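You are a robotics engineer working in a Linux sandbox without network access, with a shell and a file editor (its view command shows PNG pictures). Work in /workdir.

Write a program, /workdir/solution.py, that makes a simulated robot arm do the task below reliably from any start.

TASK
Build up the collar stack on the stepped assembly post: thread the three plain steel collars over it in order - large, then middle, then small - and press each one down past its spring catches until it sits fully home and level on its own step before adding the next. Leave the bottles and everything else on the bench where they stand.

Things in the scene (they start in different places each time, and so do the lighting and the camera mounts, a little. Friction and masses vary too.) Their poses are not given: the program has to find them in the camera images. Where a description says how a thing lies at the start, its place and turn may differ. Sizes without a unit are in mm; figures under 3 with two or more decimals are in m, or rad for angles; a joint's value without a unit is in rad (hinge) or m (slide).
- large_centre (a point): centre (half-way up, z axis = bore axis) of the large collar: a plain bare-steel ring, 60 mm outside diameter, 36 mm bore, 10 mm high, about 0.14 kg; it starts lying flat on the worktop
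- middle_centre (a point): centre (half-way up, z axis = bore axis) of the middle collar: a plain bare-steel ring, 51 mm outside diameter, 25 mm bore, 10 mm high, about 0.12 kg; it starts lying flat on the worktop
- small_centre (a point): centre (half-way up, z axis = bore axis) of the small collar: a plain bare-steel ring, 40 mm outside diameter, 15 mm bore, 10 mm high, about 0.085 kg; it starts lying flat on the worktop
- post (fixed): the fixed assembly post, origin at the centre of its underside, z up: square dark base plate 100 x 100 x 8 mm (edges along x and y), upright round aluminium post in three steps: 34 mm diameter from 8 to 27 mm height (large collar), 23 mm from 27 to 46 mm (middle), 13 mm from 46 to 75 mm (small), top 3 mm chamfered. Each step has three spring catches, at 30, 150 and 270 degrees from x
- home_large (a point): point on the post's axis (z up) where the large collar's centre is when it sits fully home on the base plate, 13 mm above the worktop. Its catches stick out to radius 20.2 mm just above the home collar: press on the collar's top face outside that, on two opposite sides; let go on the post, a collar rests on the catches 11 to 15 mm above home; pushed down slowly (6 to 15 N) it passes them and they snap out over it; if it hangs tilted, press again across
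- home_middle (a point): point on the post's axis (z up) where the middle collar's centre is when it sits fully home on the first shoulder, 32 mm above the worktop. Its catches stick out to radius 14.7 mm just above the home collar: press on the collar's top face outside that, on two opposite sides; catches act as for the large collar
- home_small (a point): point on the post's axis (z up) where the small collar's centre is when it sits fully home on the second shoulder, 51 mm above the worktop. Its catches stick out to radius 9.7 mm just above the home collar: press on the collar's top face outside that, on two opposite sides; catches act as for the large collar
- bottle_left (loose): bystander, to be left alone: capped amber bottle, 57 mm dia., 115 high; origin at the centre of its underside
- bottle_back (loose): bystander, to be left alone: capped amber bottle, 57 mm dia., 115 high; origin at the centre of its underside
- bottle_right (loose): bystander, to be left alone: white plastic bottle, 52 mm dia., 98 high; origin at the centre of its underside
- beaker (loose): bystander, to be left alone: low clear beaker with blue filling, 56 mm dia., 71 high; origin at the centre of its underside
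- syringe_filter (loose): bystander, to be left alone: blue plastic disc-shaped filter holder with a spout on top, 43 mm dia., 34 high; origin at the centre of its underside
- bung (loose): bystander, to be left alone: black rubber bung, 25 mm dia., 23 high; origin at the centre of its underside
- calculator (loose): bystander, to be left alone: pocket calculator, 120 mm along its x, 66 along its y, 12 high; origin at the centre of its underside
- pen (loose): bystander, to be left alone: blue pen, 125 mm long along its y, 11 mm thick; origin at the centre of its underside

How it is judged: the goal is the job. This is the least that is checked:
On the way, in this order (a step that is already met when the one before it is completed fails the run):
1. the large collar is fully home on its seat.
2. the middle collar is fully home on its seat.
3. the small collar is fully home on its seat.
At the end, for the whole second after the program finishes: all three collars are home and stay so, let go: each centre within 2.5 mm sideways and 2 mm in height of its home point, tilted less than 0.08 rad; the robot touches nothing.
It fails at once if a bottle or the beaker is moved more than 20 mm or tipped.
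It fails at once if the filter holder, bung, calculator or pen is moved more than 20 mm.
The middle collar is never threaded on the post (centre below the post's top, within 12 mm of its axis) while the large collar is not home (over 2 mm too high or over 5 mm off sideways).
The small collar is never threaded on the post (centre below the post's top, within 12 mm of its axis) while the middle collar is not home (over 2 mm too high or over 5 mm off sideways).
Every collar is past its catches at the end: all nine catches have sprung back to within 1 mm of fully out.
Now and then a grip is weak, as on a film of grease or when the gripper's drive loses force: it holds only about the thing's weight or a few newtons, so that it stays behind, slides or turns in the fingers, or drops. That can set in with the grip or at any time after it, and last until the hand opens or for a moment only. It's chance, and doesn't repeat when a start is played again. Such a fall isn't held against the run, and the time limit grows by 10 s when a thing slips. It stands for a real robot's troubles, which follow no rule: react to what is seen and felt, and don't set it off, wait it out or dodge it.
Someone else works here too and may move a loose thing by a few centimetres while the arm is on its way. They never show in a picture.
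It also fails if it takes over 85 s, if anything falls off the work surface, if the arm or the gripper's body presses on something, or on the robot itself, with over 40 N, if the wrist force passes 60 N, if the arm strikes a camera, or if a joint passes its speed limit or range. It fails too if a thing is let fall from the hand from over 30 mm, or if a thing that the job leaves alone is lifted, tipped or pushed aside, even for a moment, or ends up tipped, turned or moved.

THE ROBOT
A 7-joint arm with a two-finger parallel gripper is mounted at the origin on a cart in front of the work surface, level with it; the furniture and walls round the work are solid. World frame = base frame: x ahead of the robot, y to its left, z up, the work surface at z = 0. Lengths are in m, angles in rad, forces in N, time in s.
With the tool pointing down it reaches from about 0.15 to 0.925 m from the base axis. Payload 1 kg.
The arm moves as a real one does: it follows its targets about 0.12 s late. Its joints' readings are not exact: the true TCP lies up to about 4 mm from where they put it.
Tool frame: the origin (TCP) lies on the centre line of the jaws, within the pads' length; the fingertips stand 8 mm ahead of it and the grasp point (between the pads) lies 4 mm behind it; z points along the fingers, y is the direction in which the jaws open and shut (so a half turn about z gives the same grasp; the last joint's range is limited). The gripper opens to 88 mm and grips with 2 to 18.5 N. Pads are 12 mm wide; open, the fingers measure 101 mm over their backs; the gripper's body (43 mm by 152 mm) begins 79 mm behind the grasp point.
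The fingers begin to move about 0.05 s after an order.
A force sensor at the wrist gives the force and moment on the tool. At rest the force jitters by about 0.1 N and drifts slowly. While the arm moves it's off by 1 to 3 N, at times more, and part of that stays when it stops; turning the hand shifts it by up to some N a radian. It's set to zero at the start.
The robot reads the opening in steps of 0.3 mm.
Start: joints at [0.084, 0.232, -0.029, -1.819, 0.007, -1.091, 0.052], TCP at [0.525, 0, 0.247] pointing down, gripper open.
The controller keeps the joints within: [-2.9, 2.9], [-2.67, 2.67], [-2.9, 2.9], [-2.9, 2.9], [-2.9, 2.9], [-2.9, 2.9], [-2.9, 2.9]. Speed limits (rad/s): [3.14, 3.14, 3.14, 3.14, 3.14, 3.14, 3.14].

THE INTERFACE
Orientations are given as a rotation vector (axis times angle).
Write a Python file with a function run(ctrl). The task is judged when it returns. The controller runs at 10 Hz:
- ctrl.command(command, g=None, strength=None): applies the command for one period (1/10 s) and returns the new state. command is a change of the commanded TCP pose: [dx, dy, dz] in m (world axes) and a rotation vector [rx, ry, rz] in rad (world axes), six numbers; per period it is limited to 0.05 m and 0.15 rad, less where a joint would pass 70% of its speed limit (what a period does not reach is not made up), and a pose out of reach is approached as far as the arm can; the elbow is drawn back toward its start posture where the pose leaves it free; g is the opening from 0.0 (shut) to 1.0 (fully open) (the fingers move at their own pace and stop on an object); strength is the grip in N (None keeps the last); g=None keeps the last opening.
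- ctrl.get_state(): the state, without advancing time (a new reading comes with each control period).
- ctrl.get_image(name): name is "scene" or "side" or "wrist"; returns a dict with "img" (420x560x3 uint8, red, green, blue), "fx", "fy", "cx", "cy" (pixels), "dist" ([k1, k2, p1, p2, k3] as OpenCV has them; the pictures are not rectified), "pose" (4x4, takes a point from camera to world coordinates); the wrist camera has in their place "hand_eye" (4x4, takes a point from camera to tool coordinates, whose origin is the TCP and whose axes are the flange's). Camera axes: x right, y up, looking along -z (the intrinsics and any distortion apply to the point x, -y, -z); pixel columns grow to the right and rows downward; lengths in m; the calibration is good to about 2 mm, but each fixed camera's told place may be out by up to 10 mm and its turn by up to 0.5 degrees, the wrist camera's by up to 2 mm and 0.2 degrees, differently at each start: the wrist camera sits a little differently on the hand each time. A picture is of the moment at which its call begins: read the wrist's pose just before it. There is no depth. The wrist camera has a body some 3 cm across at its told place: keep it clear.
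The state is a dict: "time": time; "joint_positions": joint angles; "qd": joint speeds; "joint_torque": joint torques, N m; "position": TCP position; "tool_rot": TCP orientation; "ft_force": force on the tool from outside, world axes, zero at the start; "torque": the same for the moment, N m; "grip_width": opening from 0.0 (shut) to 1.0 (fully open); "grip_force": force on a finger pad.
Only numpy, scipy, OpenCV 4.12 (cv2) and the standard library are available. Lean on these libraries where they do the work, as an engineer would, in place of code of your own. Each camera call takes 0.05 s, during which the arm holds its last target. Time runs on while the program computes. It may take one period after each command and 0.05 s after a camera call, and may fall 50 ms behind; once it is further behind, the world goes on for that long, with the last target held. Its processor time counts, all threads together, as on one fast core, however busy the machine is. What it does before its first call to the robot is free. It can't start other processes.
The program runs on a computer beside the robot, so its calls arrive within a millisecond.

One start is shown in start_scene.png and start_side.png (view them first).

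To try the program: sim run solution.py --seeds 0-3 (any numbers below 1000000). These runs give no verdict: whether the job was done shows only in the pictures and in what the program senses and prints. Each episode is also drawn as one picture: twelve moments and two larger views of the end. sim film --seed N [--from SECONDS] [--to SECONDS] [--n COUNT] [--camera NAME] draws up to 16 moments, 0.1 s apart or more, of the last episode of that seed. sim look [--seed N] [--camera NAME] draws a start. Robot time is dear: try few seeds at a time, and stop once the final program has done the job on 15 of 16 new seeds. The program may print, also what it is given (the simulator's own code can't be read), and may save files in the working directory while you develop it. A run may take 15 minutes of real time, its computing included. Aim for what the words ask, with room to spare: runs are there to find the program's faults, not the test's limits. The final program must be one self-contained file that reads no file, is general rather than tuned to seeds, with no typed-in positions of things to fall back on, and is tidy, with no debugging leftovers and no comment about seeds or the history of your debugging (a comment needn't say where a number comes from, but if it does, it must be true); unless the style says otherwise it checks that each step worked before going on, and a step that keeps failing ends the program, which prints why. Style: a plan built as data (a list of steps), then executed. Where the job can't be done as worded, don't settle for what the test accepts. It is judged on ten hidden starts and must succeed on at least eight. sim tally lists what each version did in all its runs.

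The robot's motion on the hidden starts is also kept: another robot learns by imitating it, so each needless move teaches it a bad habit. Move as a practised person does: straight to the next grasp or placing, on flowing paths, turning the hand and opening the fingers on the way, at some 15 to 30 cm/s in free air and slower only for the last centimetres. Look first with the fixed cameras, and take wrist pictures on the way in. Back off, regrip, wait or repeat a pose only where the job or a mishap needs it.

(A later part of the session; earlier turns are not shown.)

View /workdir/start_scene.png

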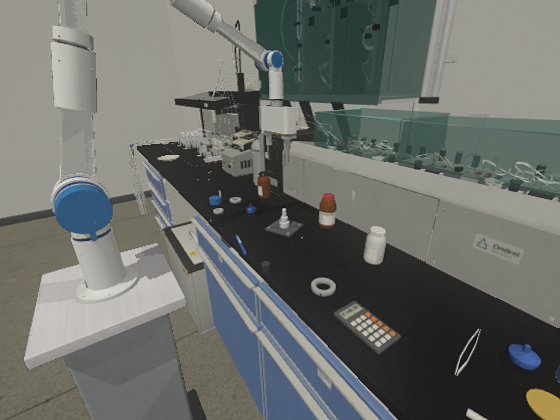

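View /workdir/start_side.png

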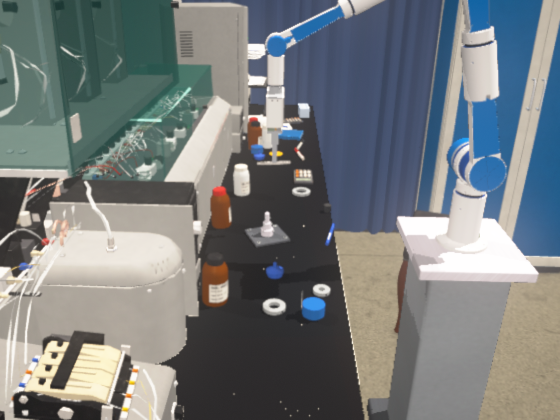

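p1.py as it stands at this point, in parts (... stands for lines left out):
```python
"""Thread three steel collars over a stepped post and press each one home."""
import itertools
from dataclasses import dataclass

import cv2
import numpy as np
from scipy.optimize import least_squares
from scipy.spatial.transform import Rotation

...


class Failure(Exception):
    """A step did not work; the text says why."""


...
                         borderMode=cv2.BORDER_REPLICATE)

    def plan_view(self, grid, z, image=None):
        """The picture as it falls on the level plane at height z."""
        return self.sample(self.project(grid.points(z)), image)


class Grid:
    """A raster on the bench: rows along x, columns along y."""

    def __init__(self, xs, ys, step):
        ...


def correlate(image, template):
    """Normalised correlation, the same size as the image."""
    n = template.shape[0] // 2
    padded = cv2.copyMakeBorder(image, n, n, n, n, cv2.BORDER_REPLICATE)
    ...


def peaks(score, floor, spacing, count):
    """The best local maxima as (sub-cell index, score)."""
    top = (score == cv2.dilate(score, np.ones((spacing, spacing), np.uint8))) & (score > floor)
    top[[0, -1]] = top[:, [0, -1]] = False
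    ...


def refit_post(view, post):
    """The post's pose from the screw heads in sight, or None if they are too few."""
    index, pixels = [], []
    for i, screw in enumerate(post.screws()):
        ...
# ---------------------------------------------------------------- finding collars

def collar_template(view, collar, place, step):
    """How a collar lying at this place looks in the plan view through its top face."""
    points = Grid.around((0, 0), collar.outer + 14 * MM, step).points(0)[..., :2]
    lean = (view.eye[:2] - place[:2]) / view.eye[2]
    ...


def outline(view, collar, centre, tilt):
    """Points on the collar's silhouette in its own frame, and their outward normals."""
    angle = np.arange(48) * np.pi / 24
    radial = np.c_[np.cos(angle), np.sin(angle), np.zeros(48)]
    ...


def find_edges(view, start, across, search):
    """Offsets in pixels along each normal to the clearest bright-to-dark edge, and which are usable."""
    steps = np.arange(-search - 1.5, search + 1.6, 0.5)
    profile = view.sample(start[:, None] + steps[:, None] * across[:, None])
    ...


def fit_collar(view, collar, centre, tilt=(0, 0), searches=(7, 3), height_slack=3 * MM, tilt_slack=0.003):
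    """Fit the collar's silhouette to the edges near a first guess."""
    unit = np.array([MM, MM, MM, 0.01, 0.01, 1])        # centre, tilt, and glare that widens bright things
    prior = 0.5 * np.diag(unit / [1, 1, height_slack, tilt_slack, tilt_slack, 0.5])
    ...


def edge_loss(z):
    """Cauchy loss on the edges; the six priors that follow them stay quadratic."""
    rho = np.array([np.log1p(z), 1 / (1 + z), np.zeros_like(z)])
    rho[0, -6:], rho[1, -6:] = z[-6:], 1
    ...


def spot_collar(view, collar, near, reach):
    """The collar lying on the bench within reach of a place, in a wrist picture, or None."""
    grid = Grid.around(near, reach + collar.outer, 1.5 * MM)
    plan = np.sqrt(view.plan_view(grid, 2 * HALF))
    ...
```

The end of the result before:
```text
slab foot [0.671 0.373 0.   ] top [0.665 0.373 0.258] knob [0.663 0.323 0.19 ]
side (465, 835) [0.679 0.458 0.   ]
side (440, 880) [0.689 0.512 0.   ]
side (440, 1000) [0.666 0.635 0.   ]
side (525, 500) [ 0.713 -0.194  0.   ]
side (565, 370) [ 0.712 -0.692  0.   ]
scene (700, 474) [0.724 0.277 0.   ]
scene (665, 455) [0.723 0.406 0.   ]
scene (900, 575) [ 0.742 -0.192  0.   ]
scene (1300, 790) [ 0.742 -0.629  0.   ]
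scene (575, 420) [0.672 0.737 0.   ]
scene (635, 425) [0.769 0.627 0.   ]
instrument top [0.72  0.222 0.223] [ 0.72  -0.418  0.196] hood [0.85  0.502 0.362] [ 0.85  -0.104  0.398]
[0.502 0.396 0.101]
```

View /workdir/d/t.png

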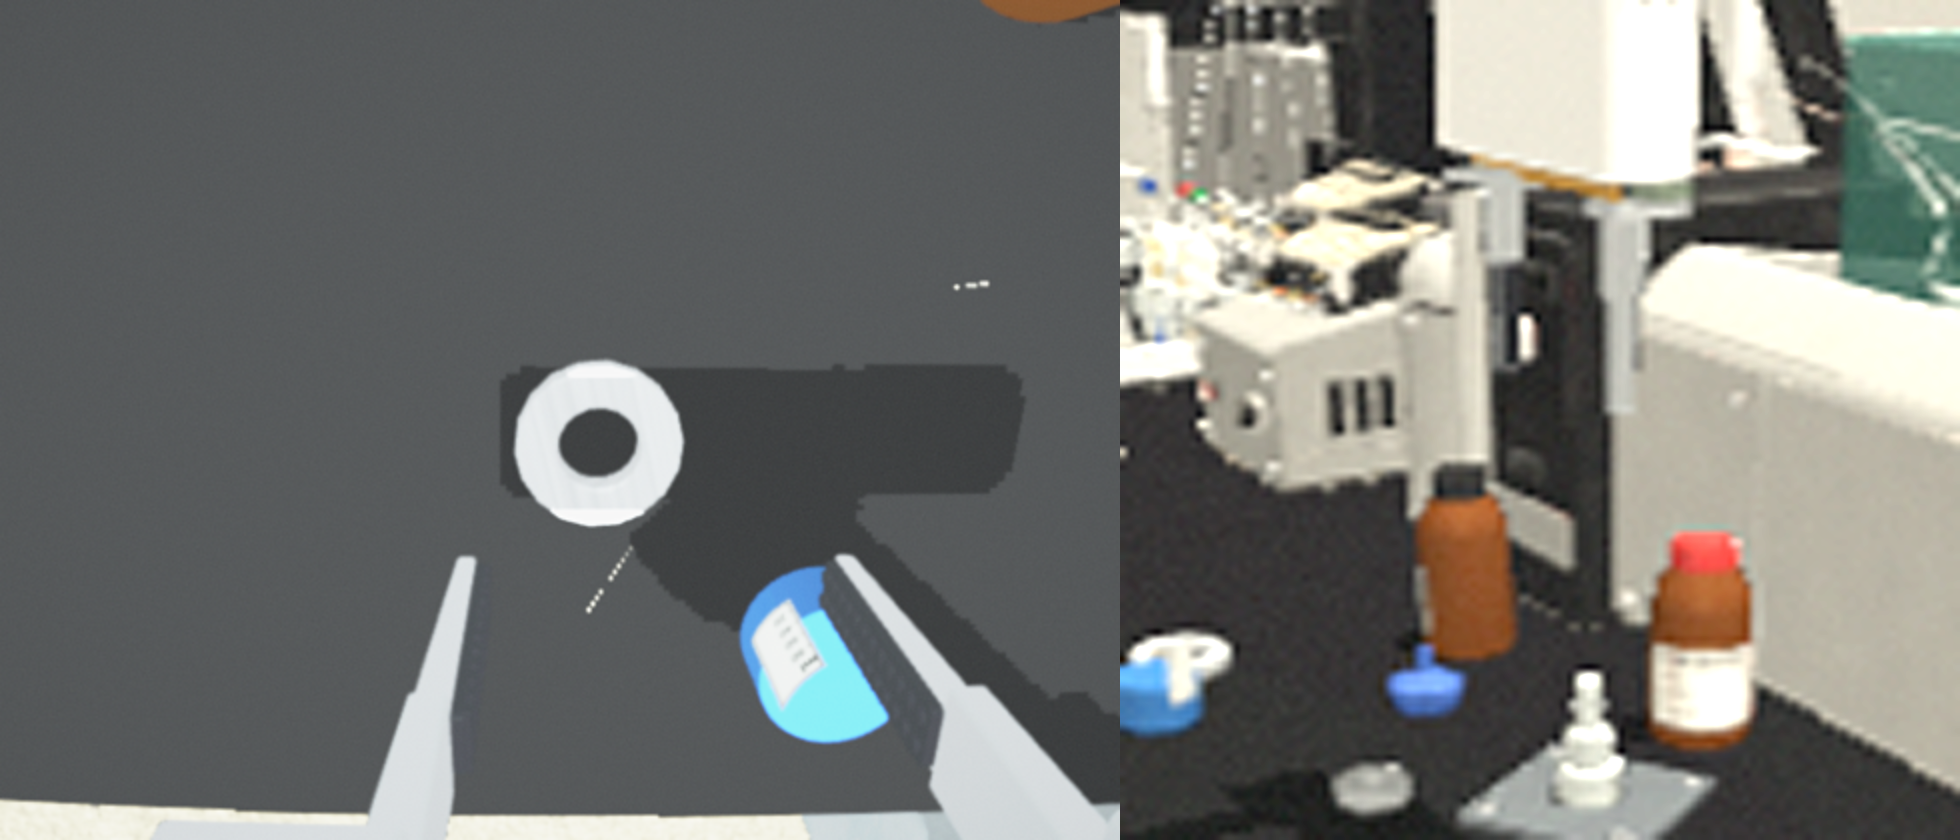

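```bash
cd /workdir; cat > solution.py <<'E'
"""Thread three steel collars over a stepped post and press each one home.

The fixed cameras give the rough layout. The wrist camera follows each collar on the way in,
measures it again in the hand, and finds the post by the four screws of its base plate. Collar
and post are seen by the same camera, so most of the arm's own error drops out. A collar is
pushed past its catches while it is still held; if the grip gives way, the fingertips press it.
"""
import itertools
from collections import Counter
from dataclasses import dataclass
from enum import Enum
from typing import Callable, Optional

import cv2
import numpy as np
from numpy.linalg import norm
from scipy.optimize import least_squares
from scipy.spatial.transform import Rotation

cv2.setNumThreads(1)

MM = 0.001
UP = np.array([0.0, 0.0, 1.0])

# ---------------------------------------------------------------- parts, robot and room


@dataclass(frozen=True)
class Collar:
    name: str
    outer: float    # outside radius
    bore: float     # bore radius
    seat: float     # height of the face it sits on when home
    entry: float    # height at which its own step of the post ends
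    catch: float    # radius to which its catches stick out


COLLARS = (Collar("large", 30 * MM, 18 * MM, 8 * MM, 27 * MM, 20.2 * MM),
           Collar("middle", 25.5 * MM, 12.5 * MM, 27 * MM, 46 * MM, 14.7 * MM),
           Collar("small", 20 * MM, 7.5 * MM, 46 * MM, 75 * MM, 9.7 * MM))
HALF = 5 * MM                   # half a collar's height
POST_TOP = 75 * MM
PLATE_SIDE = 100 * MM
SCREW_PITCH = 78 * MM           # the four screw heads on the base plate
SCREW_TOP = 11 * MM

PERIOD = 0.1
FULL_OPENING = 88 * MM
FINGERTIP = 8 * MM              # ahead of the TCP
BODY = np.array([21.5, 76]) * MM    # half sizes of the gripper's body
GRIP = 18.5
JAW_GAP = 8 * MM                # between each open pad and the collar
GRASP_DEPTH = 6.3 * MM          # collar centre ahead of the TCP: the fingertips stay clear of its seat

BENCH = ((0.34, 0.72), (-0.56, 0.56))       # the part of the worktop that is searched
BACK_WALL = ((0.15, 0.25), (0.70, 0.668))   # y, and the x that the instruments leave free there
CLEAR = 0.088                   # TCP height at which the hand clears the post and the beaker
CRUISE = 0.112
OVER_BOTTLES = 0.155
SPEED = 0.30
ACCELERATION = 0.8
TRIES = 5


class Failure(Exception):
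    """A step did not work; the text says why."""


# ---------------------------------------------------------------- pictures


class Grid:
    """A raster on the bench: rows along x, columns along y."""

    def __init__(self, xs, ys, step):
        self.step = step
        self.x = np.arange(xs[0], xs[1] + step / 2, step)
        self.y = np.arange(ys[0], ys[1] + step / 2, step)

    @classmethod
    def around(cls, centre, reach, step):
        span = round(reach / step) * step * np.array([-1, 1])
        return cls(centre[0] + span, centre[1] + span, step)

    def points(self, z=0.0):
        return np.stack(np.broadcast_arrays(self.x[:, None], self.y[None], z), -1)

    def place(self, index):
        return np.array([self.x[0], self.y[0]]) + np.asarray(index) * self.step


class View:
    """One picture with its calibration; tool is the hand's pose for a wrist picture."""

    def __init__(self, shot, tool=None):
        r, g, b = cv2.split(shot["img"])
        self.grey = cv2.min(cv2.min(r, g), b).astype(np.float32)    # coloured things go dark
        self.value = cv2.max(cv2.max(r, g), b).astype(np.float32)   # coloured things stay bright
        self.focal = np.array([shot["fx"], shot["fy"]])
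        self.middle = np.array([shot["cx"], shot["cy"]])
        self.dist = np.asarray(shot["dist"], float)
        self.tool = tool
        pose = shot["pose"] if tool is None else tool @ shot["hand_eye"]
        self.eye = np.array(pose[:3, 3])
        self.axes = pose[:3, :3] * [1, -1, -1]

    def project(self, points):
        q = (points - self.eye) @ self.axes
        x, y = q[..., 0] / q[..., 2], q[..., 1] / q[..., 2]
        k1, k2, p1, p2, k3 = self.dist
        r2 = np.minimum(x * x + y * y, 2.0)
        k = 1 + r2 * (k1 + r2 * (k2 + r2 * k3))
        u = x * k + 2 * p1 * x * y + p2 * (r2 + 2 * x * x)
        v = y * k + 2 * p2 * x * y + p1 * (r2 + 2 * y * y)
        return np.stack([u, v], -1) * self.focal + self.middle

    def inside(self, uv, margin=0):
        return np.all((uv >= margin) & (uv < np.array(self.grey.shape[::-1]) - margin), axis=-1)

    def sample(self, uv, image=None):
        return cv2.remap(self.grey if image is None else image, uv.astype(np.float32), None,
                         cv2.INTER_LINEAR, borderMode=cv2.BORDER_REPLICATE)

    def plan_view(self, grid, z, image=None):
        """The picture as it falls on the level plane at height z."""
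        return self.sample(self.project(grid.points(z)), image)


def correlate(image, template):
    """Normalised correlation, the same size as the image."""
    n = len(template) // 2
    padded = cv2.copyMakeBorder(image, n, n, n, n, cv2.BORDER_REPLICATE)
    return cv2.matchTemplate(padded, template, cv2.TM_CCOEFF_NORMED)


def best_match(image, template, reach):
    """Score and shift in cells of the template's best match within reach of the image's middle."""
    cut = (len(image) - len(template)) // 2 - reach
    window = image[cut:len(image) - cut, cut:len(image) - cut]
    _, score, _, (j, i) = cv2.minMaxLoc(cv2.matchTemplate(window, template, cv2.TM_CCOEFF_NORMED))
    return score, np.array([i, j]) - reach


def vertex(before, at, after):
    """Where the parabola through three samples peaks, from the middle one."""
    return 0.5 * (before - after) / np.minimum(before - 2 * at + after, -1e-6)


def peaks(score, floor, spacing, count):
    """The best local maxima as (sub-cell index, score)."""
    top = (score == cv2.dilate(score, np.ones((spacing, spacing), np.uint8))) & (score > floor)
    top[[0, -1]] = top[:, [0, -1]] = False
    return [(np.array([i + vertex(*score[i - 1:i + 2, j]), j + vertex(*score[i, j - 1:j + 2])]), score[i, j])
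            for i, j in np.argwhere(top)[np.argsort(-score[top])[:count]]]


def turn(yaw):
    return np.array([[np.cos(yaw), -np.sin(yaw)], [np.sin(yaw), np.cos(yaw)]])


def tilted(tilt):
    return cv2.Rodrigues(np.array([tilt[0], tilt[1], 0.0]))[0]


def circle(count):
    angle = np.arange(count) * 2 * np.pi / count
    return np.c_[np.cos(angle), np.sin(angle), np.zeros(count)]


# ---------------------------------------------------------------- finding the post


@dataclass
class Post:
    origin: np.ndarray
    yaw: float

    def screws(self):
        corners = np.array([[1, 1], [-1, 1], [-1, -1], [1, -1]]) * SCREW_PITCH / 2
        return self.origin + np.c_[corners @ turn(self.yaw).T, np.full(4, SCREW_TOP)]

    def distance(self, point):
        return norm(point[..., :2] - self.origin[:2], axis=-1)


def screw_heads(view, grid, z, count):
    """Bright discs with a dark socket in the middle, as (place, score)."""
    radius = norm(Grid.around((0, 0), 6.5 * MM, grid.step).points(), axis=-1)
    head = np.select([radius < 1.6 * MM, radius < 5.3 * MM], [0.0, 1.0], 0.5).astype(np.float32)
    score = correlate(view.plan_view(grid, z), cv2.GaussianBlur(head, (0, 0), 0.8))
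    return [(np.r_[grid.place(ij), z], s) for ij, s in peaks(score, 0.45, 9, count)]


def find_post(view):
    """The post stands in the middle of screw heads that form a square of the right size."""
    heads = screw_heads(view, Grid(BENCH[0], view.eye[1] + np.array([-0.22, 0.22]), MM), SCREW_TOP, 16)
    places = np.array([place for place, _ in heads])
    best, best_score = None, 0
    for a, b in itertools.combinations(places, 2):
        if abs(norm(a - b) - SCREW_PITCH * np.sqrt(2)) < 3 * MM:
            post = Post((a + b) / 2 - SCREW_TOP * UP, np.arctan2(b[1] - a[1], b[0] - a[0]) - np.pi / 4)
            hits = norm(post.screws()[:, None] - places, axis=-1).min(0) < 2.5 * MM
            score = sum(s for (_, s), hit in zip(heads, hits) if hit)
            if hits.sum() >= 3 and score > best_score:
                best, best_score = post, score
    return best


def refit_post(view, post):
    """The post's pose from the screw heads in sight, or None if they are too few."""
    index, pixels = [], []
    for i, screw in enumerate(post.screws()):
        if view.inside(view.project(screw), 12):
            for place, score in screw_heads(view, Grid.around(screw, 10 * MM, 0.4 * MM), screw[2], 1):
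                if score > 0.7 and norm(place - screw) < 5 * MM:
                    index.append(i)
                    pixels.append(view.project(place))
    if len(index) < 2:
        return None

    def misfit(p):
        gaps = view.project(Post(p[:3], p[3]).screws()[index]) - pixels
        return np.r_[gaps.ravel(), 0.15 * (p[2] - post.origin[2]) / MM]

    fit = least_squares(misfit, np.r_[post.origin, post.yaw], method="lm", xtol=1e-5)
    return Post(fit.x[:3], fit.x[3]) if np.abs(fit.fun).max() < 0.8 else None


def align_on_post(view, post):
    """Shift a fixed camera's told place so that it sees the post where the wrist camera does."""
    step, plate = 2.5 * MM, COLLARS[0].seat
    points = Grid.around((0, 0), 90 * MM, step).points()[..., :2]
    look = 0.45 * (np.abs(points @ turn(post.yaw)).max(-1) < PLATE_SIDE / 2)
    lean = (post.origin - view.eye)[:2]
    for collar in COLLARS:
        for z in np.arange(collar.seat, collar.entry, 3 * MM):
            look[norm(points - lean * (z - plate) / (view.eye[2] - z), axis=-1) < collar.bore - MM] = 1
    plan = view.plan_view(Grid.around(post.origin, 130 * MM, step), plate)
    score, shift = best_match(plan, cv2.GaussianBlur(look.astype(np.float32), (0, 0), 1), 14)
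    if score > 0.3:
        view.eye[:2] -= shift * step


# ---------------------------------------------------------------- finding collars


@dataclass
class Sighting:
    centre: np.ndarray
    tilt: np.ndarray        # turn about world x and y
    support: float = 0.0    # share of the outline that was found in the picture


def collar_template(view, collar, place, step):
    """How a collar lying at this place looks in the plan view through its top face."""
    points = Grid.around((0, 0), collar.outer + 14 * MM, step).points()[..., :2]
    lean = view.eye[:2] - place[:2]
    look = np.zeros(points.shape[:2])
    for depth, shade in ((2 * HALF, 0.75), (HALF, 0.75), (0, 1.0)):
        r = norm(points - lean * depth / view.eye[2], axis=-1)
        look = np.maximum(look, shade * np.clip(np.minimum(r - collar.bore, collar.outer - r) / step + 0.5, 0, 1))
    return cv2.GaussianBlur(look.astype(np.float32), (0, 0), max(0.7, norm(lean) / view.focal[0] / step))


def survey_collars(views, collars, post):
    """Rough places of these collars from the fixed cameras: {collar: (score, place)}."""
    grid = Grid(*BENCH, 4 * MM)
    steel = [np.sqrt(np.maximum(v.grey - 0.6 * (v.value - v.grey), 0)) for v in views]
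    plan = sum(v.plan_view(grid, 2 * HALF, image) for v, image in zip(views, steel))
    blobs = cv2.GaussianBlur(plan, (0, 0), 4) - cv2.GaussianBlur(plan, (0, 0), 9)
    spots = [grid.place(ij) for ij, _ in peaks(blobs, 0.3, 9, 16)]
    options = {collar: [] for collar in collars}
    for spot in (s for s in spots if post.distance(s) > 45 * MM):
        near = Grid.around(spot, 65 * MM, 2.5 * MM)
        plans = [v.plan_view(near, 2 * HALF, image) for v, image in zip(views, steel)]
        for collar in collars:
            scores, shifts = zip(*(best_match(plan, collar_template(v, collar, spot, near.step), 8)
                                   for v, plan in zip(views, plans)))
            shift = np.average(shifts, 0, np.maximum(scores, 0.1) ** 8)
            options[collar].append(((max(scores) + sum(scores)) / 3, spot + shift * near.step))
    short_lists = [sorted(found, key=lambda f: -f[0])[:5] for found in options.values()]
    layouts = [layout for layout in itertools.product(*short_lists)
               if all(norm(a[1] - b[1]) > 35 * MM for a, b in itertools.combinations(layout, 2))]
    return dict(zip(collars, max(layouts, key=lambda layout: sum(f[0] for f in layout), default=())))


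def outline(view, collar, centre, tilt):
    """Points on the collar's silhouette in its own frame, and their outward normals."""
    radial = circle(48)
    eye = (view.eye - centre) @ tilted(tilt)
    normals = np.r_[radial, -radial]
    points = np.r_[radial * collar.outer, radial * collar.bore]
    wall_in_sight = np.sum(normals * (eye - points), axis=1) > 0
    points[:, 2] = np.where(wall_in_sight, -HALF, HALF)
    ray = eye - points
    on_other_face = points - ray * (2 * points[:, 2] / ray[:, 2])[:, None]
    clear = norm(on_other_face[:, :2], axis=1) < collar.bore
    clear[:len(radial)] = True
    return points[clear], normals[clear]


def find_edges(view, start, across, search):
    """Offsets in pixels along each normal to the clearest bright-to-dark edge, and which are usable."""
    steps = np.arange(-search - 1.5, search + 1.6, 0.5)
    profile = view.sample(start[:, None] + steps[:, None] * across[:, None])
    fall = profile[:, :-4] - profile[:, 4:]
    contrast = fall / (profile[:, :-4] + profile[:, 4:] + 1)
    rows, last = np.arange(len(start)), fall.shape[1] - 2
    k = np.clip((fall * np.abs(contrast)).argmax(1), 1, last)
    k = np.clip(k - 1 + np.argmax([fall[rows, k + d] for d in (-1, 0, 1)], 0), 1, last)
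    offset = steps[k + 2] + 0.5 * np.clip(vertex(*(fall[rows, k + d] for d in (-1, 0, 1))), -1, 1)
    return offset, (contrast[rows, k] > 0.05) & view.inside(start, search + 2)


def edge_loss(z):
    """Cauchy loss on the edges; the six priors that follow them stay quadratic."""
    rho = np.array([np.log1p(z), 1 / (1 + z), np.zeros_like(z)])
    rho[0, -6:], rho[1, -6:] = z[-6:], 1
    return rho


def fit_collar(view, collar, centre, tilt=(0, 0), searches=(7, 3), tilt_slack=0.003):
    """Fit the collar's silhouette to the edges near a first guess."""
    unit = np.array([MM, MM, MM, 0.01, 0.01, 1])    # centre, tilt, and the glare that widens bright things
    prior = 0.5 * np.diag(unit / [1, 1, 3 * MM, tilt_slack, tilt_slack, 0.5])
    guess = p = np.r_[centre, tilt, 0.0]
    for search in searches:
        points, normals = outline(view, collar, p[:3], p[3:5])

        def pixels(q, shift=0.0):
            return view.project(q[:3] + (points + shift) @ tilted(q[3:5]).T)

        start = pixels(p)
        along = pixels(p, 0.1 * MM * normals[:, [1, 0, 2]] * [-1, 1, 0]) - start
        across = along[:, ::-1] * [-1, 1] / norm(along, axis=1)[:, None]
        offset, good = find_edges(view, start, across, search)
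        if good.sum() < 16:
            return Sighting(p[:3], p[3:5])
        slopes = [np.sum((pixels(p + d) - start) * across, axis=1) for d in np.diag(unit)[:5]]
        matrix = np.r_[np.c_[np.transpose(slopes), np.ones(len(start))][good], prior]
        wanted = np.r_[offset[good] - p[5], prior @ ((guess - p) / unit)]
        fit = least_squares(lambda d: matrix @ d - wanted, np.zeros(6), lambda d: matrix.copy(),
                            loss=edge_loss, f_scale=0.15 * search, ftol=1e-3, max_nfev=10)
        p = p + fit.x * unit
    return Sighting(p[:3], p[3:5], np.sum(np.abs(fit.fun[:-6]) < 0.9) / len(points))


def spot_collar(view, collar, near, reach):
    """The collar lying within reach of a place, flat or leaning on something, or None."""
    grid = Grid.around(near, reach + collar.outer, 1.5 * MM)
    plan = cv2.GaussianBlur(np.sqrt(view.plan_view(grid, near[2] + HALF)), (0, 0), 1)
    template = collar_template(view, collar, near, grid.step)
    slopes, wanted = np.array(np.gradient(plan)), np.array(np.gradient(template))
    slopes /= norm(slopes, axis=0) + 0.15
    score = sum(cv2.filter2D(s, -1, w) for s, w in zip(slopes, wanted)) / norm(wanted, axis=0).sum()
    for ij, _ in peaks(score, 0.25, 9, 2):
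        guess = np.r_[grid.place(ij), near[2]]
        seen = fit_collar(view, collar, guess)
        if seen.support < 0.8 or seen.centre[2] > HALF + 4 * MM:
            leaning = fit_collar(view, collar, guess, searches=(9, 5, 3), tilt_slack=0.2)
            if leaning.support > seen.support + 0.08:
                seen = leaning
        if seen.support > 0.55 and -5 * MM < seen.centre[2] < 26 * MM:
            return seen
    return None


# ---------------------------------------------------------------- keeping clear of things


def tall_things(views, post):
    """Bench points where both fixed cameras see something from the worktop up to a bottle's shoulder."""
    grid = Grid(*BENCH, 5 * MM)
    solid = post.distance(grid.points()) > 45 * MM
    for view in views:
        plans = [view.plan_view(grid, z, view.value) for z in (10 * MM, 35 * MM, 55 * MM, 75 * MM)]
        solid &= np.min(plans, 0) > 1.25 * np.median(plans[0]) + 8
    solid = cv2.morphologyEx(solid.astype(np.uint8), cv2.MORPH_OPEN, np.ones((3, 3), np.uint8))
    return grid.points()[solid > 0, :2]


def clutter_around(view, collar, centre, opening):
    """Points round a collar where a wrist picture shows something other than bare bench."""
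    own_fingers = np.zeros(view.value.shape, np.uint8)
    for side in (-1, 1):
        box = itertools.product((-12 * MM, 12 * MM), side * (opening / 2 + np.array([-3, 14]) * MM),
                                (-70 * MM, FINGERTIP + 3 * MM), [1])
        corners = view.project((np.array(list(box)) @ view.tool.T)[:, :3])
        cv2.fillConvexPoly(own_fingers, cv2.convexHull(corners.astype(np.int32)), 1)
    grid = Grid.around(centre, 70 * MM, 2 * MM)
    points = grid.points()[..., :2]
    plan = view.plan_view(grid, centre[2], np.where(own_fingers, 0, view.value))
    coarse = view.value[::8, ::8]
    bench = np.percentile(coarse[coarse < 1.4 * np.percentile(coarse, 35) + 20], 75)
    taken = (plan > bench + 25) & (norm(points - centre[:2], axis=-1) > collar.outer + 6 * MM)
    taken &= points[..., 0] > BENCH[0][0] + 30 * MM      # the floor shows past the bench's edge
    return points[cv2.morphologyEx(taken.astype(np.uint8), cv2.MORPH_OPEN, np.ones((3, 3), np.uint8)) > 0]


def intrusion(points, centre, yaw, half_sizes, margin):
    """How far the nearest point reaches into the margin round a rectangle on the hand."""
    beyond = np.abs((points - centre[:2]) @ turn(yaw)) - half_sizes
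    distance = norm(np.maximum(beyond, 0), axis=1) + np.minimum(beyond.max(1), 0)
    return margin - distance.min(initial=margin)


# ---------------------------------------------------------------- moving


def arch(start, goal, rise, top, drop):
    """Closely spaced points: straight up to rise, across at top, straight down from drop."""
    span = norm((goal - start)[:2])
    if span < 5 * MM:
        return np.linspace(start, goal, 60)
    high = start[2] > top
    over_start = start if high else np.r_[start[:2], top]
    over_goal = np.r_[goal[:2], top]
    leg = (over_goal - over_start) * min(0.5, 0.09 / span)
    u = np.linspace(0, 1, 30)[:, None]

    def bend(a, corner, b):
        return (1 - u) ** 2 * a + 2 * u * (1 - u) * corner + u ** 2 * b

    up = [] if high else bend(np.r_[start[:2], max(rise, start[2])], over_start, over_start + leg)
    down = bend(over_goal - leg, over_goal, np.r_[goal[:2], max(drop, goal[2])])
    return np.array([start, *up, *down, goal])


def pace(path, end_speed):
    """One point of the path per period, with speed and acceleration limited and a gentle arrival."""
    along = np.r_[0, np.cumsum(norm(np.diff(path, axis=0), axis=1) + 1e-9)]
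    s, ds = np.linspace(0, along[-1], max(int(along[-1] / (2 * MM)), 4), retstep=True)
    points = np.transpose([np.interp(s, along, c) for c in path.T])
    curvature = norm(np.gradient(np.gradient(points, ds, axis=0), ds, axis=0), axis=1)
    speed = np.minimum(np.sqrt(1.2 * ACCELERATION / (curvature + 1e-6)), SPEED)
    speed = np.minimum(speed, end_speed + 4.5 * (s[-1] - s))
    speed[0] = 0.02
    speed = np.sqrt(np.min(speed ** 2 + 2 * ACCELERATION * np.abs(s[:, None] - s), axis=1))
    time = np.r_[0, np.cumsum(2 * ds / (speed[1:] + speed[:-1]))]
    ticks = np.linspace(0, time[-1], int(np.ceil(time[-1] / PERIOD)) + 1)[1:]
    return np.transpose([np.interp(ticks, time, c) for c in points.T])


class Arm:
    """The controller with absolute targets; the hand always points down."""

    def __init__(self, ctrl):
        self.ctrl = ctrl
        self.state = ctrl.get_state()
        self.target = self.position.copy()
        self.yaw = 0.0

    @property
    def position(self):
        return np.asarray(self.state["position"])

    @property
    def force(self):
        return np.asarray(self.state["ft_force"])

    @property
    def opening(self):
        return self.state["grip_width"] * FULL_OPENING

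    @property
    def pose(self):
        pose = np.eye(4)
        pose[:3, :3] = Rotation.from_rotvec(self.state["tool_rot"]).as_matrix()
        pose[:3, 3] = self.position
        return pose

    def offset(self, in_tool, yaw=None):
        """A vector on the hand in world axes, with the hand at this yaw."""
        return np.r_[turn(self.yaw if yaw is None else yaw) @ (in_tool[:2] * [1, -1]), -in_tool[2]]

    def step(self, target=None, yaw=None, opening=None):
        move = np.zeros(3) if target is None else target - self.target
        move *= min(1, 45 * MM / (norm(move) + 1e-9))
        spin = 0.0 if yaw is None else yaw - self.yaw
        spin = np.sign(spin) * min(abs(spin), 0.02 + 0.3 * abs(spin), 0.13)
        g = None if opening is None else min(opening / FULL_OPENING, 1.0)
        self.state = self.ctrl.command([*move, 0.0, 0.0, spin], g, GRIP)
        self.target = self.target + move
        self.yaw += spin

    def set_opening(self, opening):
        for _ in range(12):
            self.step(opening=opening)
            if abs(self.opening - opening) < 5 * MM:
                return
        raise Failure("the fingers do not move as told")

    def unload(self):
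        """Take the target back to where the hand is, which ends any pushing."""
        self.step(self.position - 0.7 * MM * UP)

    def look(self):
        pose = self.pose
        return View(self.ctrl.get_image("wrist"), pose)

    def glide(self, path, end_speed, aim=None, opening=None):
        """Follow a path, yielding after every period.

        aim() gives the latest goal and yaw. The path is bent towards them, and it does not
        sink among the things on the bench before the hand is lined up.
        """
        shift = np.zeros(3)
        points = list(pace(path, end_speed))
        point = self.target
        rest = self.force[2]
        while points:
            goal, yaw = aim() if aim else (path[-1], self.yaw)
            gap = goal - path[-1] - shift
            aloft = self.target[2] > CLEAR - 10 * MM
            sinking = points[0][2] < point[2]
            if aloft or sinking:
                shift = shift + gap * min(0.6, 15 * MM / (norm(gap) + 1e-9))
            lined_up = norm(gap[:2]) < 10 * MM and abs(yaw - self.yaw) < 0.15
            if lined_up or not (aloft and sinking and points[0][2] + shift[2] < CLEAR - 8 * MM):
                point = points.pop(0)
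            self.step(point + shift, yaw if aloft or sinking else None, opening if aloft else None)
            if sinking and self.force[2] - rest > 12:
                self.step(self.position + 5 * MM * UP)
                raise Blocked("the hand met something on the way down")
            yield


class Blocked(Failure):
    """The hand was stopped on its way down."""


# ---------------------------------------------------------------- the job


class Where(Enum):
    UNKNOWN = "not found"
    BENCH = "lying on the bench"
    HELD = "in the hand"
    ASKEW = "badly held"
    THREADED = "held over its step of the post"
    LOOSE = "loose on the post"
    HOME = "home"


class Job:
    def __init__(self, ctrl):
        self.ctrl = ctrl
        self.arm = Arm(ctrl)
        self.where = {collar: Where.UNKNOWN for collar in COLLARS}
        self.seen = {}          # each collar's last known pose
        self.lay = {}           # where each collar last lay flat on the bench
        self.post = None
        self.tall = None
        self.camera = None      # the wrist camera's place on the hand
        self.held = np.array([0, 0, GRASP_DEPTH])   # the held collar's centre, in tool axes
        self.held_axis = -UP

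    # ---- looking

    def fixed_views(self):
        views = [View(self.ctrl.get_image(name)) for name in ("scene", "side")]
        for view in views:
            align_on_post(view, self.post)
        return views

    def survey(self, _):
        view = self.arm.look()
        self.camera = (view.eye - view.tool[:3, 3]) @ view.tool[:3, :3]
        self.post = find_post(view)
        if self.post is None:
            self.arm.step(self.arm.target + 20 * MM * UP)
            raise Failure("the post is not in sight")
        views = self.fixed_views()
        self.tall = tall_things(views, self.post)
        for collar, (score, place) in survey_collars(views, COLLARS, self.post).items():
            if score > 0.6:
                self.note(collar, Sighting(np.r_[place, HALF], np.zeros(2)))

    def note(self, collar, seen):
        self.where[collar], self.seen[collar] = Where.BENCH, seen
        if seen.centre[2] < HALF + 4 * MM and norm(seen.tilt) < 0.05:
            self.lay[collar] = seen.centre

    def spot(self, view, collar, near, reach):
        seen = spot_collar(view, collar, near, reach)
        return seen if seen and self.post.distance(seen.centre) > collar.outer else None

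    def search(self, collar):
        """Find a collar that was dropped or is not where it was, once it has come to rest."""
        arm = self.arm
        below = np.r_[arm.position[:2], HALF]
        last = None
        for count in range(12):
            arm.step(opening=2 * (collar.outer + JAW_GAP))
            seen = self.spot(arm.look(), collar, last.centre if last else below, 0.05 if last else 0.13)
            if seen and last and norm(seen.centre - last.centre) < 2 * MM:
                return self.note(collar, seen)
            if count >= 3 and not seen and not last:
                break
            last = seen
        wanted = [c for c in COLLARS if self.where[c] is not Where.HOME]
        score, place = survey_collars(self.fixed_views(), wanted, self.post).get(collar, (0, None))
        if score > 0.8:
            return self.note(collar, Sighting(np.r_[place, HALF], np.zeros(2)))
        if self.post.distance(below) < 50 * MM and arm.target[2] < 0.2:
            self.where[collar] = Where.LOOSE
            return
        over = below if arm.target[2] < 0.2 or place is None else np.r_[place, 0]
        self.go(np.r_[min(over[0], 0.56), over[1], 0.24])
        raise Failure("it is not in sight")

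    def measure_held(self, view, collar):
        """Update the held collar's pose; against a bright background the last one stands."""
        rotation, centre = view.tool[:3, :3], (view.tool @ np.r_[self.held, 1])[:3]
        axis = rotation @ self.held_axis
        seen = fit_collar(view, collar, centre, (-axis[1], axis[0]), (9, 4, 3), 0.2)
        if seen.support < 0.65 and self.post.distance(centre) > 0.1:
            others = [fit_collar(view, collar, centre, angle * rotation[:2, 1], (12, 6, 3), 0.3)
                      for angle in (-0.6, 0.6)]
            seen = max([seen, *others], key=lambda s: s.support)
        if seen.support >= 0.65:
            self.held = (seen.centre - view.tool[:3, 3]) @ rotation
            self.held_axis = tilted(seen.tilt)[:, 2] @ rotation

    # ---- choosing how to move

    def choose_yaw(self, collar, seen, clutter=np.zeros((0, 2))):
        """The smallest turn of the hand that keeps fingers, body and camera clear of everything."""
        centre = seen.centre
        fingers = np.array([6 * MM, collar.outer + JAW_GAP + 7 * MM])
        stack = (self.post.origin + circle(24) * (17 if collar is COLLARS[0] else 30) * MM)[:, :2]

        def cost(yaw):
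            camera = centre + self.arm.offset(self.camera, yaw)
            risk = (intrusion(self.tall, centre, yaw, BODY, 8 * MM)
                    + intrusion(clutter, centre, yaw, fingers, 4 * MM)
                    + 2 * max(camera[0] + 15 * MM - np.interp(camera[1], *BACK_WALL), 0))
            if self.post.distance(centre) > collar.outer:
                risk += 10 * intrusion(stack, centre, yaw, fingers - [0, 0], 0)
            askew = abs(seen.tilt @ turn(yaw)[:, 0])
            return 200 * risk + 20 * max(askew - 0.03, 0) + abs(yaw - self.arm.yaw) + 0.3 * abs(yaw)

        return min([self.arm.yaw, *np.radians(np.arange(-90, 91, 5))], key=cost)

    def route(self, goal, width, rise, drop):
        """An arch to the goal, raised if a bottle stands within width of the way."""
        start = self.arm.target
        way = (goal - start)[:2]
        share = np.clip((self.tall - start[:2]) @ way / (way @ way + 1e-9), 0, 1)
        near = norm(self.tall - start[:2] - share[:, None] * way, axis=1) < width + 12 * MM
        if near.any():
            return arch(start, goal, OVER_BOTTLES - 35 * MM, OVER_BOTTLES, OVER_BOTTLES - 35 * MM)
        return arch(start, goal, rise, CRUISE if norm(way) > 60 * MM else max(CLEAR, drop) + 5 * MM, drop)

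    def go(self, goal, yaw=None):
        """Move to a place with nothing to watch on the way."""
        arm = self.arm
        path = arch(arm.target, goal, CLEAR, max(goal[2], CRUISE), CLEAR)
        for _ in arm.glide(path, 0.04, lambda: (goal, arm.yaw if yaw is None else yaw)):
            pass

    # ---- holding

    def holds(self, collar):
        return abs(self.arm.opening - 2 * collar.outer) < 4.5 * MM

    def check_grip(self, collar):
        """If the collar has left the fingers, stop and note where it is to be looked for."""
        if self.holds(collar):
            return
        arm = self.arm
        centre = arm.position + arm.offset(self.held)
        threaded = centre[2] < POST_TOP and self.post.distance(centre) < 10 * MM
        self.where[collar] = Where.LOOSE if threaded else Where.UNKNOWN
        arm.step(arm.position if threaded else np.r_[arm.target[:2], max(arm.target[2], arm.position[2])],
                 opening=2 * (collar.outer + JAW_GAP))
        raise Failure("it slipped out of the fingers")

    def let_go(self, collar):
        self.arm.unload()
        self.arm.set_opening(2 * (collar.outer + JAW_GAP))

    def bear_down(self, point, axis, floor, firm, window, collar=None):
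        """Lower a point on the hand along a vertical axis, giving way sideways, until it is stopped.

        The target never leads the hand by much, which bounds the force. Returns the point's
        height above floor and whether it met a stop that bears the force firm.
        """
        arm = self.arm
        rest = arm.force
        lead, stalled = 7 * MM, 0
        for _ in range(60):
            before = arm.position[2]
            at = (arm.pose @ np.r_[point, 1])[:3]
            push = arm.force - rest
            if push[2] < 3 and norm(push[:2]) < 2:
                sideways = 0.3 * (axis[:2] - at[:2])
            else:
                sideways = 0.15 * MM * (push[:2] - np.clip(push[:2], -2, 2))
            lowest = max(before - lead, before - (at[2] - floor) - lead)
            arm.step(np.r_[arm.target[:2] + sideways, max(arm.target[2] - 2.8 * MM, lowest)])
            if collar:
                self.check_grip(collar)
            height = (arm.pose @ np.r_[point, 1])[2] - floor
            still = before - arm.position[2] < 0.4 * MM
            solid = still and arm.force[2] - rest[2] > firm
            stalled = stalled + 1 if still else 0
            if (solid and height < window[1]) or stalled >= 6 or height < window[0] - 1.5 * MM:
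                break
        return height, solid

    # ---- the steps

    def pick(self, collar):
        """Fly in while following the collar with the wrist camera, and grip it across."""
        arm = self.arm
        opening = 2 * (collar.outer + JAW_GAP)
        yaw = self.choose_yaw(collar, self.seen[collar])

        def aim():
            return self.seen[collar].centre + (GRASP_DEPTH - 0.7 * MM) * UP, yaw

        if arm.target[2] < 50 * MM and self.post.distance(arm.target) > 20 * MM and arm.opening < opening - 5 * MM:
            arm.set_opening(opening)
        path = self.route(aim()[0], collar.outer, 60 * MM, 62 * MM)
        if abs(yaw - arm.yaw) > 0.15 and path[:, 2].max() < CLEAR:
            self.go(np.r_[arm.target[:2], CLEAR], yaw)
            path = self.route(aim()[0], collar.outer, 60 * MM, 62 * MM)
        misses, yaw_chosen_for = 0, None
        for count, _ in enumerate(arm.glide(path, 0.03, aim, opening)):
            last = self.seen[collar]
            away, above = norm((last.centre - arm.position)[:2]), arm.position[2] - last.centre[2]
            if count % 2 or away > 0.15 or above < 20 * MM:
                continue
            view = arm.look()
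            seen = self.spot(view, collar, last.centre, 60 * MM)
            if seen is None:
                misses += away < 60 * MM
                if misses >= 2 and above < 75 * MM:
                    self.where[collar] = Where.UNKNOWN
                    self.go(np.r_[arm.target[:2], CRUISE])
                    raise Failure("it is not where it was last seen")
                continue
            misses = 0
            self.note(collar, seen)
            if norm((seen.centre - last.centre)[:2]) > 8 * MM and arm.target[2] < CLEAR - 10 * MM:
                raise Failure("it has moved")
            if away < 90 * MM and above > 60 * MM and (
                    yaw_chosen_for is None or norm(seen.centre - yaw_chosen_for) > 8 * MM):
                yaw = self.choose_yaw(collar, seen, clutter_around(view, collar, seen.centre, arm.opening))
                yaw_chosen_for = seen.centre
        arm.step(aim()[0], opening=0.0)
        for _ in range(6):
            before = arm.opening
            arm.step()
            if arm.state["grip_force"] > GRIP / 2 or before - arm.opening < MM:
                break
        if not self.holds(collar):
            self.where[collar] = Where.UNKNOWN
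            arm.set_opening(opening)
            self.go(np.r_[arm.target[:2], CLEAR])
            raise Failure("the fingers did not close on it")
        if arm.state["grip_force"] < GRIP / 2:
            arm.set_opening(opening)
            raise Failure("the grip is weak")
        self.held = np.array([0, self.held[1], GRASP_DEPTH])
        self.held_axis = tilted(self.seen[collar].tilt)[:, 2] @ arm.pose[:3, :3]
        self.where[collar] = Where.HELD

    def thread(self, collar):
        """Carry the collar over the post and down to just above its own step."""
        arm = self.arm
        yaw = self.choose_yaw(collar, Sighting(self.post.origin, np.zeros(2)))

        def aim():
            dip = collar.outer * norm(self.held_axis[:2])
            return self.post.origin + (collar.entry + HALF + 3 * MM + dip) * UP - arm.offset(self.held, yaw), yaw

        goal = aim()[0]
        path = self.route(goal, collar.outer, 55 * MM, max(CLEAR, goal[2] + 6 * MM))
        try:
            for count, _ in enumerate(arm.glide(path, 0.03, aim)):
                self.check_grip(collar)
                if count % 3 != 2:
                    continue
                view = arm.look()
                self.measure_held(view, collar)
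                if self.post.distance(arm.position) < 90 * MM:
                    self.post = refit_post(view, self.post) or self.post
                if norm(self.held_axis[:2]) > 0.3 or self.held[2] > FINGERTIP + 3 * MM:
                    raise Blocked("it has turned or slid in the fingers")
        except Blocked:
            self.where[collar] = Where.ASKEW
            raise
        self.where[collar] = Where.THREADED

    def push_home(self, collar):
        """Push the held collar past its catches until it stops hard at the height of its seat."""
        floor = self.post.origin[2] + collar.seat + HALF
        window = (-1.8 * MM, 1.3 * MM)
        height, solid = self.bear_down(self.held, self.post.origin, floor, 18, window, collar)
        if height > collar.entry - collar.seat - 2 * MM:
            self.arm.unload()
            self.where[collar] = Where.ASKEW
            raise Failure("it does not go onto its step")
        self.let_go(collar)
        if not (solid and window[0] < height < window[1]):
            self.where[collar] = Where.LOOSE
            raise Failure("the push did not end firmly on the seat")
        self.where[collar] = Where.HOME

    def set_down(self, collar):
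        """Lay a badly held collar back on the bench, which levels it for a new grip."""
        arm = self.arm
        place = self.lay[collar]
        dip = collar.outer * norm(self.held_axis[:2])
        yaw = self.choose_yaw(collar, Sighting(place, np.zeros(2)))
        goal = place + (dip + 10 * MM) * UP - arm.offset(self.held, yaw)
        for _ in arm.glide(self.route(goal, collar.outer, CLEAR + 8 * MM, 62 * MM), 0.03, lambda: (goal, yaw)):
            self.check_grip(collar)
        self.bear_down(self.held, place, place[2], 5, (0, 4 * MM), collar)
        self.let_go(collar)
        self.where[collar] = Where.UNKNOWN

    def press_top(self, collar):
        """Press a loose collar home with both fingertips on its top face; if it hangs, press across."""
        arm = self.arm
        tips = np.array([0, self.held[1], FINGERTIP])
        window = (-3.5 * MM, 3 * MM)
        floor = self.post.origin[2] + collar.seat + 2 * HALF
        yaw = arm.yaw
        for _ in range(2):
            hover = self.post.origin + (collar.entry + 18 * MM) * UP - arm.offset(tips, yaw)
            self.go(hover, yaw)
            while abs(yaw - arm.yaw) > 0.01:
                arm.step(yaw=yaw)
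            arm.set_opening(2 * (collar.catch + 2.5 * MM))
            height, solid = self.bear_down(tips, self.post.origin, floor, 20, window)
            arm.step(arm.position + 2 * MM * UP)
            arm.set_opening(2 * (collar.outer + JAW_GAP))
            if height < window[0]:
                self.where[collar] = Where.UNKNOWN
                self.go(np.r_[arm.target[:2], 0.24])
                raise Failure("it is not on the post")
            if solid and height < window[1]:
                self.where[collar] = Where.HOME
                return
            yaw += -np.pi / 2 if yaw > 0 else np.pi / 2
        raise Failure("it hangs %.0f mm above its seat" % (height / MM))

    def withdraw(self, _):
        self.go(np.r_[self.arm.target[:2], CRUISE])


# ---------------------------------------------------------------- the plan


@dataclass(frozen=True)
class Step:
    action: Callable
    collar: Optional[Collar] = None
    when: Optional[Where] = None    # the step is due while its collar is in this state


COLLAR_STEPS = ((Job.search, Where.UNKNOWN),
                (Job.pick, Where.BENCH),
                (Job.thread, Where.HELD),
                (Job.set_down, Where.ASKEW),
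                (Job.push_home, Where.THREADED),
                (Job.press_top, Where.LOOSE))

PLAN = [Step(Job.survey),
        *(Step(action, collar, when) for collar in COLLARS for action, when in COLLAR_STEPS),
        Step(Job.withdraw)]


def run(ctrl):
    job = Job(ctrl)
    failures = Counter()
    done = set()

    def due(step):
        return job.where[step.collar] is step.when if step.collar else step not in done

    while step := next(filter(due, PLAN), None):
        title = step.action.__name__ + (" the %s collar" % step.collar.name if step.collar else "")
        try:
            step.action(job, step.collar)
            done.add(step)
        except Failure as why:
            failures[step] += 1
            print("%.1f s, %s: %s" % (job.arm.state["time"], title, why))
            if failures[step] >= TRIES:
                print("Stopping: the step '%s' keeps failing." % title)
                return
    print("%.1f s: all three collars are home." % job.arm.state["time"])
E
cat > t6.py <<'E'
from solution import *
import pickle,glob,time
np.set_printoptions(precision=0,suppress=True,linewidth=200)
def tool(s):
    T=np.eye(4);T[:3,:3]=Rotation.from_rotvec(s['tool_rot']).as_matrix();T[:3,3]=s['position'];return T
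ims=[]
for f in sorted(glob.glob('d/p_*.pkl')):
    o=pickle.load(open(f,'rb'));t=[time.process_time()]
    w=View(o['wrist'],tool(o['state']));post=find_post(w);t.append(time.process_time())
    V=[View(o['scene']),View(o['side'])];e=[v.eye.copy() for v in V]
    for v in V:align_on_post(v,post)
    t.append(time.process_time());tall=tall_things(V,post);t.append(time.process_time())
    r=survey_collars(V,COLLARS,post);t.append(time.process_time())
    out=[]
    for c,(s,p) in r.items():
        q=spot_collar(w,c,np.r_[p,HALF],.06)
        out.append('%.2f %s %s'%(s,p*1e3,q and ((q.centre[:2]-p)*1e3,round(float(q.support),2))))
    print(np.diff(t)*1e3,[(v.eye-a)[:2]*1e3 for v,a in zip(V,e)],*out)
    g=Grid((.3,.78),(-.56,.56),.002);I=(V[0].plan_view(g,0,V[0].value)+V[1].plan_view(g,0,V[1].value))/2
    I=cv2.cvtColor(I.astype('u1'),cv2.COLOR_GRAY2BGR)
    for p in tall:I[int((p[0]-.3)/.002),min(560,int((p[1]+.56)/.002))]=(0,0,255)
    ims.append(cv2.dilate(I,np.ones((2,2)))[::-1,::-1])
cv2.imwrite('d/t.png',np.vstack([np.hstack(ims[k:k+3]) for k in range(0,15,3)]))
E
python3 t6.py
```

View /workdir/d/t.png

```text
[ 96.  46.  34. 512.] [array([-10.,  -5.]), array([  3., -30.])] 0.97 [426. 173.] (array([0., 2.]), 1.0) 0.89 [502. 387.] None 0.98 [ 488. -284.] None
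[ 78.  47.  34. 440.] [array([-3.,  7.]), array([3., 5.])] 0.91 [462. 366.] None 0.98 [ 489. -223.] (array([-2., -1.]), 0.84) 0.95 [479. 131.] (array([-1., -0.]), 0.92)
[ 69.  46.  35. 476.] [array([8., 7.]), array([ 0., 25.])] 0.96 [ 457. -296.] None 0.97 [500. 328.] None 0.97 [403. 161.] (array([ 1., -1.]), 0.98)
[ 70.  49.  35. 487.] [array([ 5., -5.]), array([-13., -32.])] 0.98 [414. 153.] (array([-1.,  4.]), 0.94) 0.94 [ 445. -257.] (array([-4., -3.]), 0.84) 0.98 [538. 421.] None
[ 70.  48.  34. 422.] [array([5., 5.]), array([ 3., -2.])] 0.96 [437. 206.] (array([1., 5.]), 0.73) 0.97 [522. 293.] None 0.97 [ 452. -251.] (array([-7., -5.]), 0.67)
[ 67.  47.  32. 493.] [array([ 8., -5.]), array([  0., -15.])] 0.97 [561. 400.] None 0.97 [ 499. -327.] None 0.98 [443. 209.] (array([-0.,  6.]), 0.77)
[ 65.  46.  30. 507.] [array([ -5., -12.]), array([ 3., -2.])] 0.98 [450. 205.] (array([1., 1.]), 0.87) 0.98 [ 474. -240.] (array([-4.,  1.]), 0.87) 0.99 [555. 425.] None
[ 73.  50.  31. 464.] [array([5., 5.]), array([-3., -2.])] 0.96 [ 525. -284.] None 0.96 [404. 238.] (array([-2.,  2.]), 0.73) 0.97 [513. 352.] None
[ 63.  41.  28. 437.] [array([-5.,  7.]), array([ 8., 28.])] 0.97 [415. 129.] (array([-1.,  3.]), 0.86) 0.97 [ 472. -303.] None 0.98 [532. 319.] None
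[ 62.  38.  24. 411.] [array([  0., -15.]), array([ -3., -35.])] 0.96 [538. 312.] None 0.94 [438. 232.] (array([0., 1.]), 0.81) 0.97 [ 431. -212.] (array([-5., -2.]), 0.85)
[ 60.  39.  27. 437.] [array([-10., -10.]), array([ -3., -22.])] 0.95 [477. 163.] (array([-0., -2.]), 0.99) 0.98 [ 542. -271.] None 0.98 [515. 331.] None
[ 66.  39.  24. 380.] [array([13.,  7.]), array([-20.,  -5.])] 0.97 [ 469. -372.] None 0.97 [469. 326.] None 0.96 [431. 208.] (array([ 2., 10.]), 0.99)
[ 64.  40.  26. 398.] [array([ 5., 10.]), array([-5.,  5.])] 0.97 [577. 409.] None 0.97 [ 485. -287.] None 0.96 [488. 129.] (array([2., 3.]), 0.94)
[ 55.  38.  26. 437.] [array([5., 0.]), array([5., 8.])] 0.97 [586. 339.] None 0.98 [459. 203.] (array([-1.,  1.]), 1.0) 0.97 [ 463. -319.] None
[ 58.  49.  34. 441.] [array([  0., -15.]), array([-10.,  -2.])] 0.98 [ 462. -225.] (array([-3.,  3.]), 0.83) 0.98 [411. 228.] (array([1., 2.]), 1.0) 0.99 [542. 357.] None
[ 64.  36.  23. 469.] [array([ 3., 12.]), array([ 7., -5.])] 0.96 [476. 277.] (array([-3., -2.]), 0.76) 0.98 [537. 391.] None 0.98 [ 462. -252.] (array([-4., -3.]), 0.75)
```

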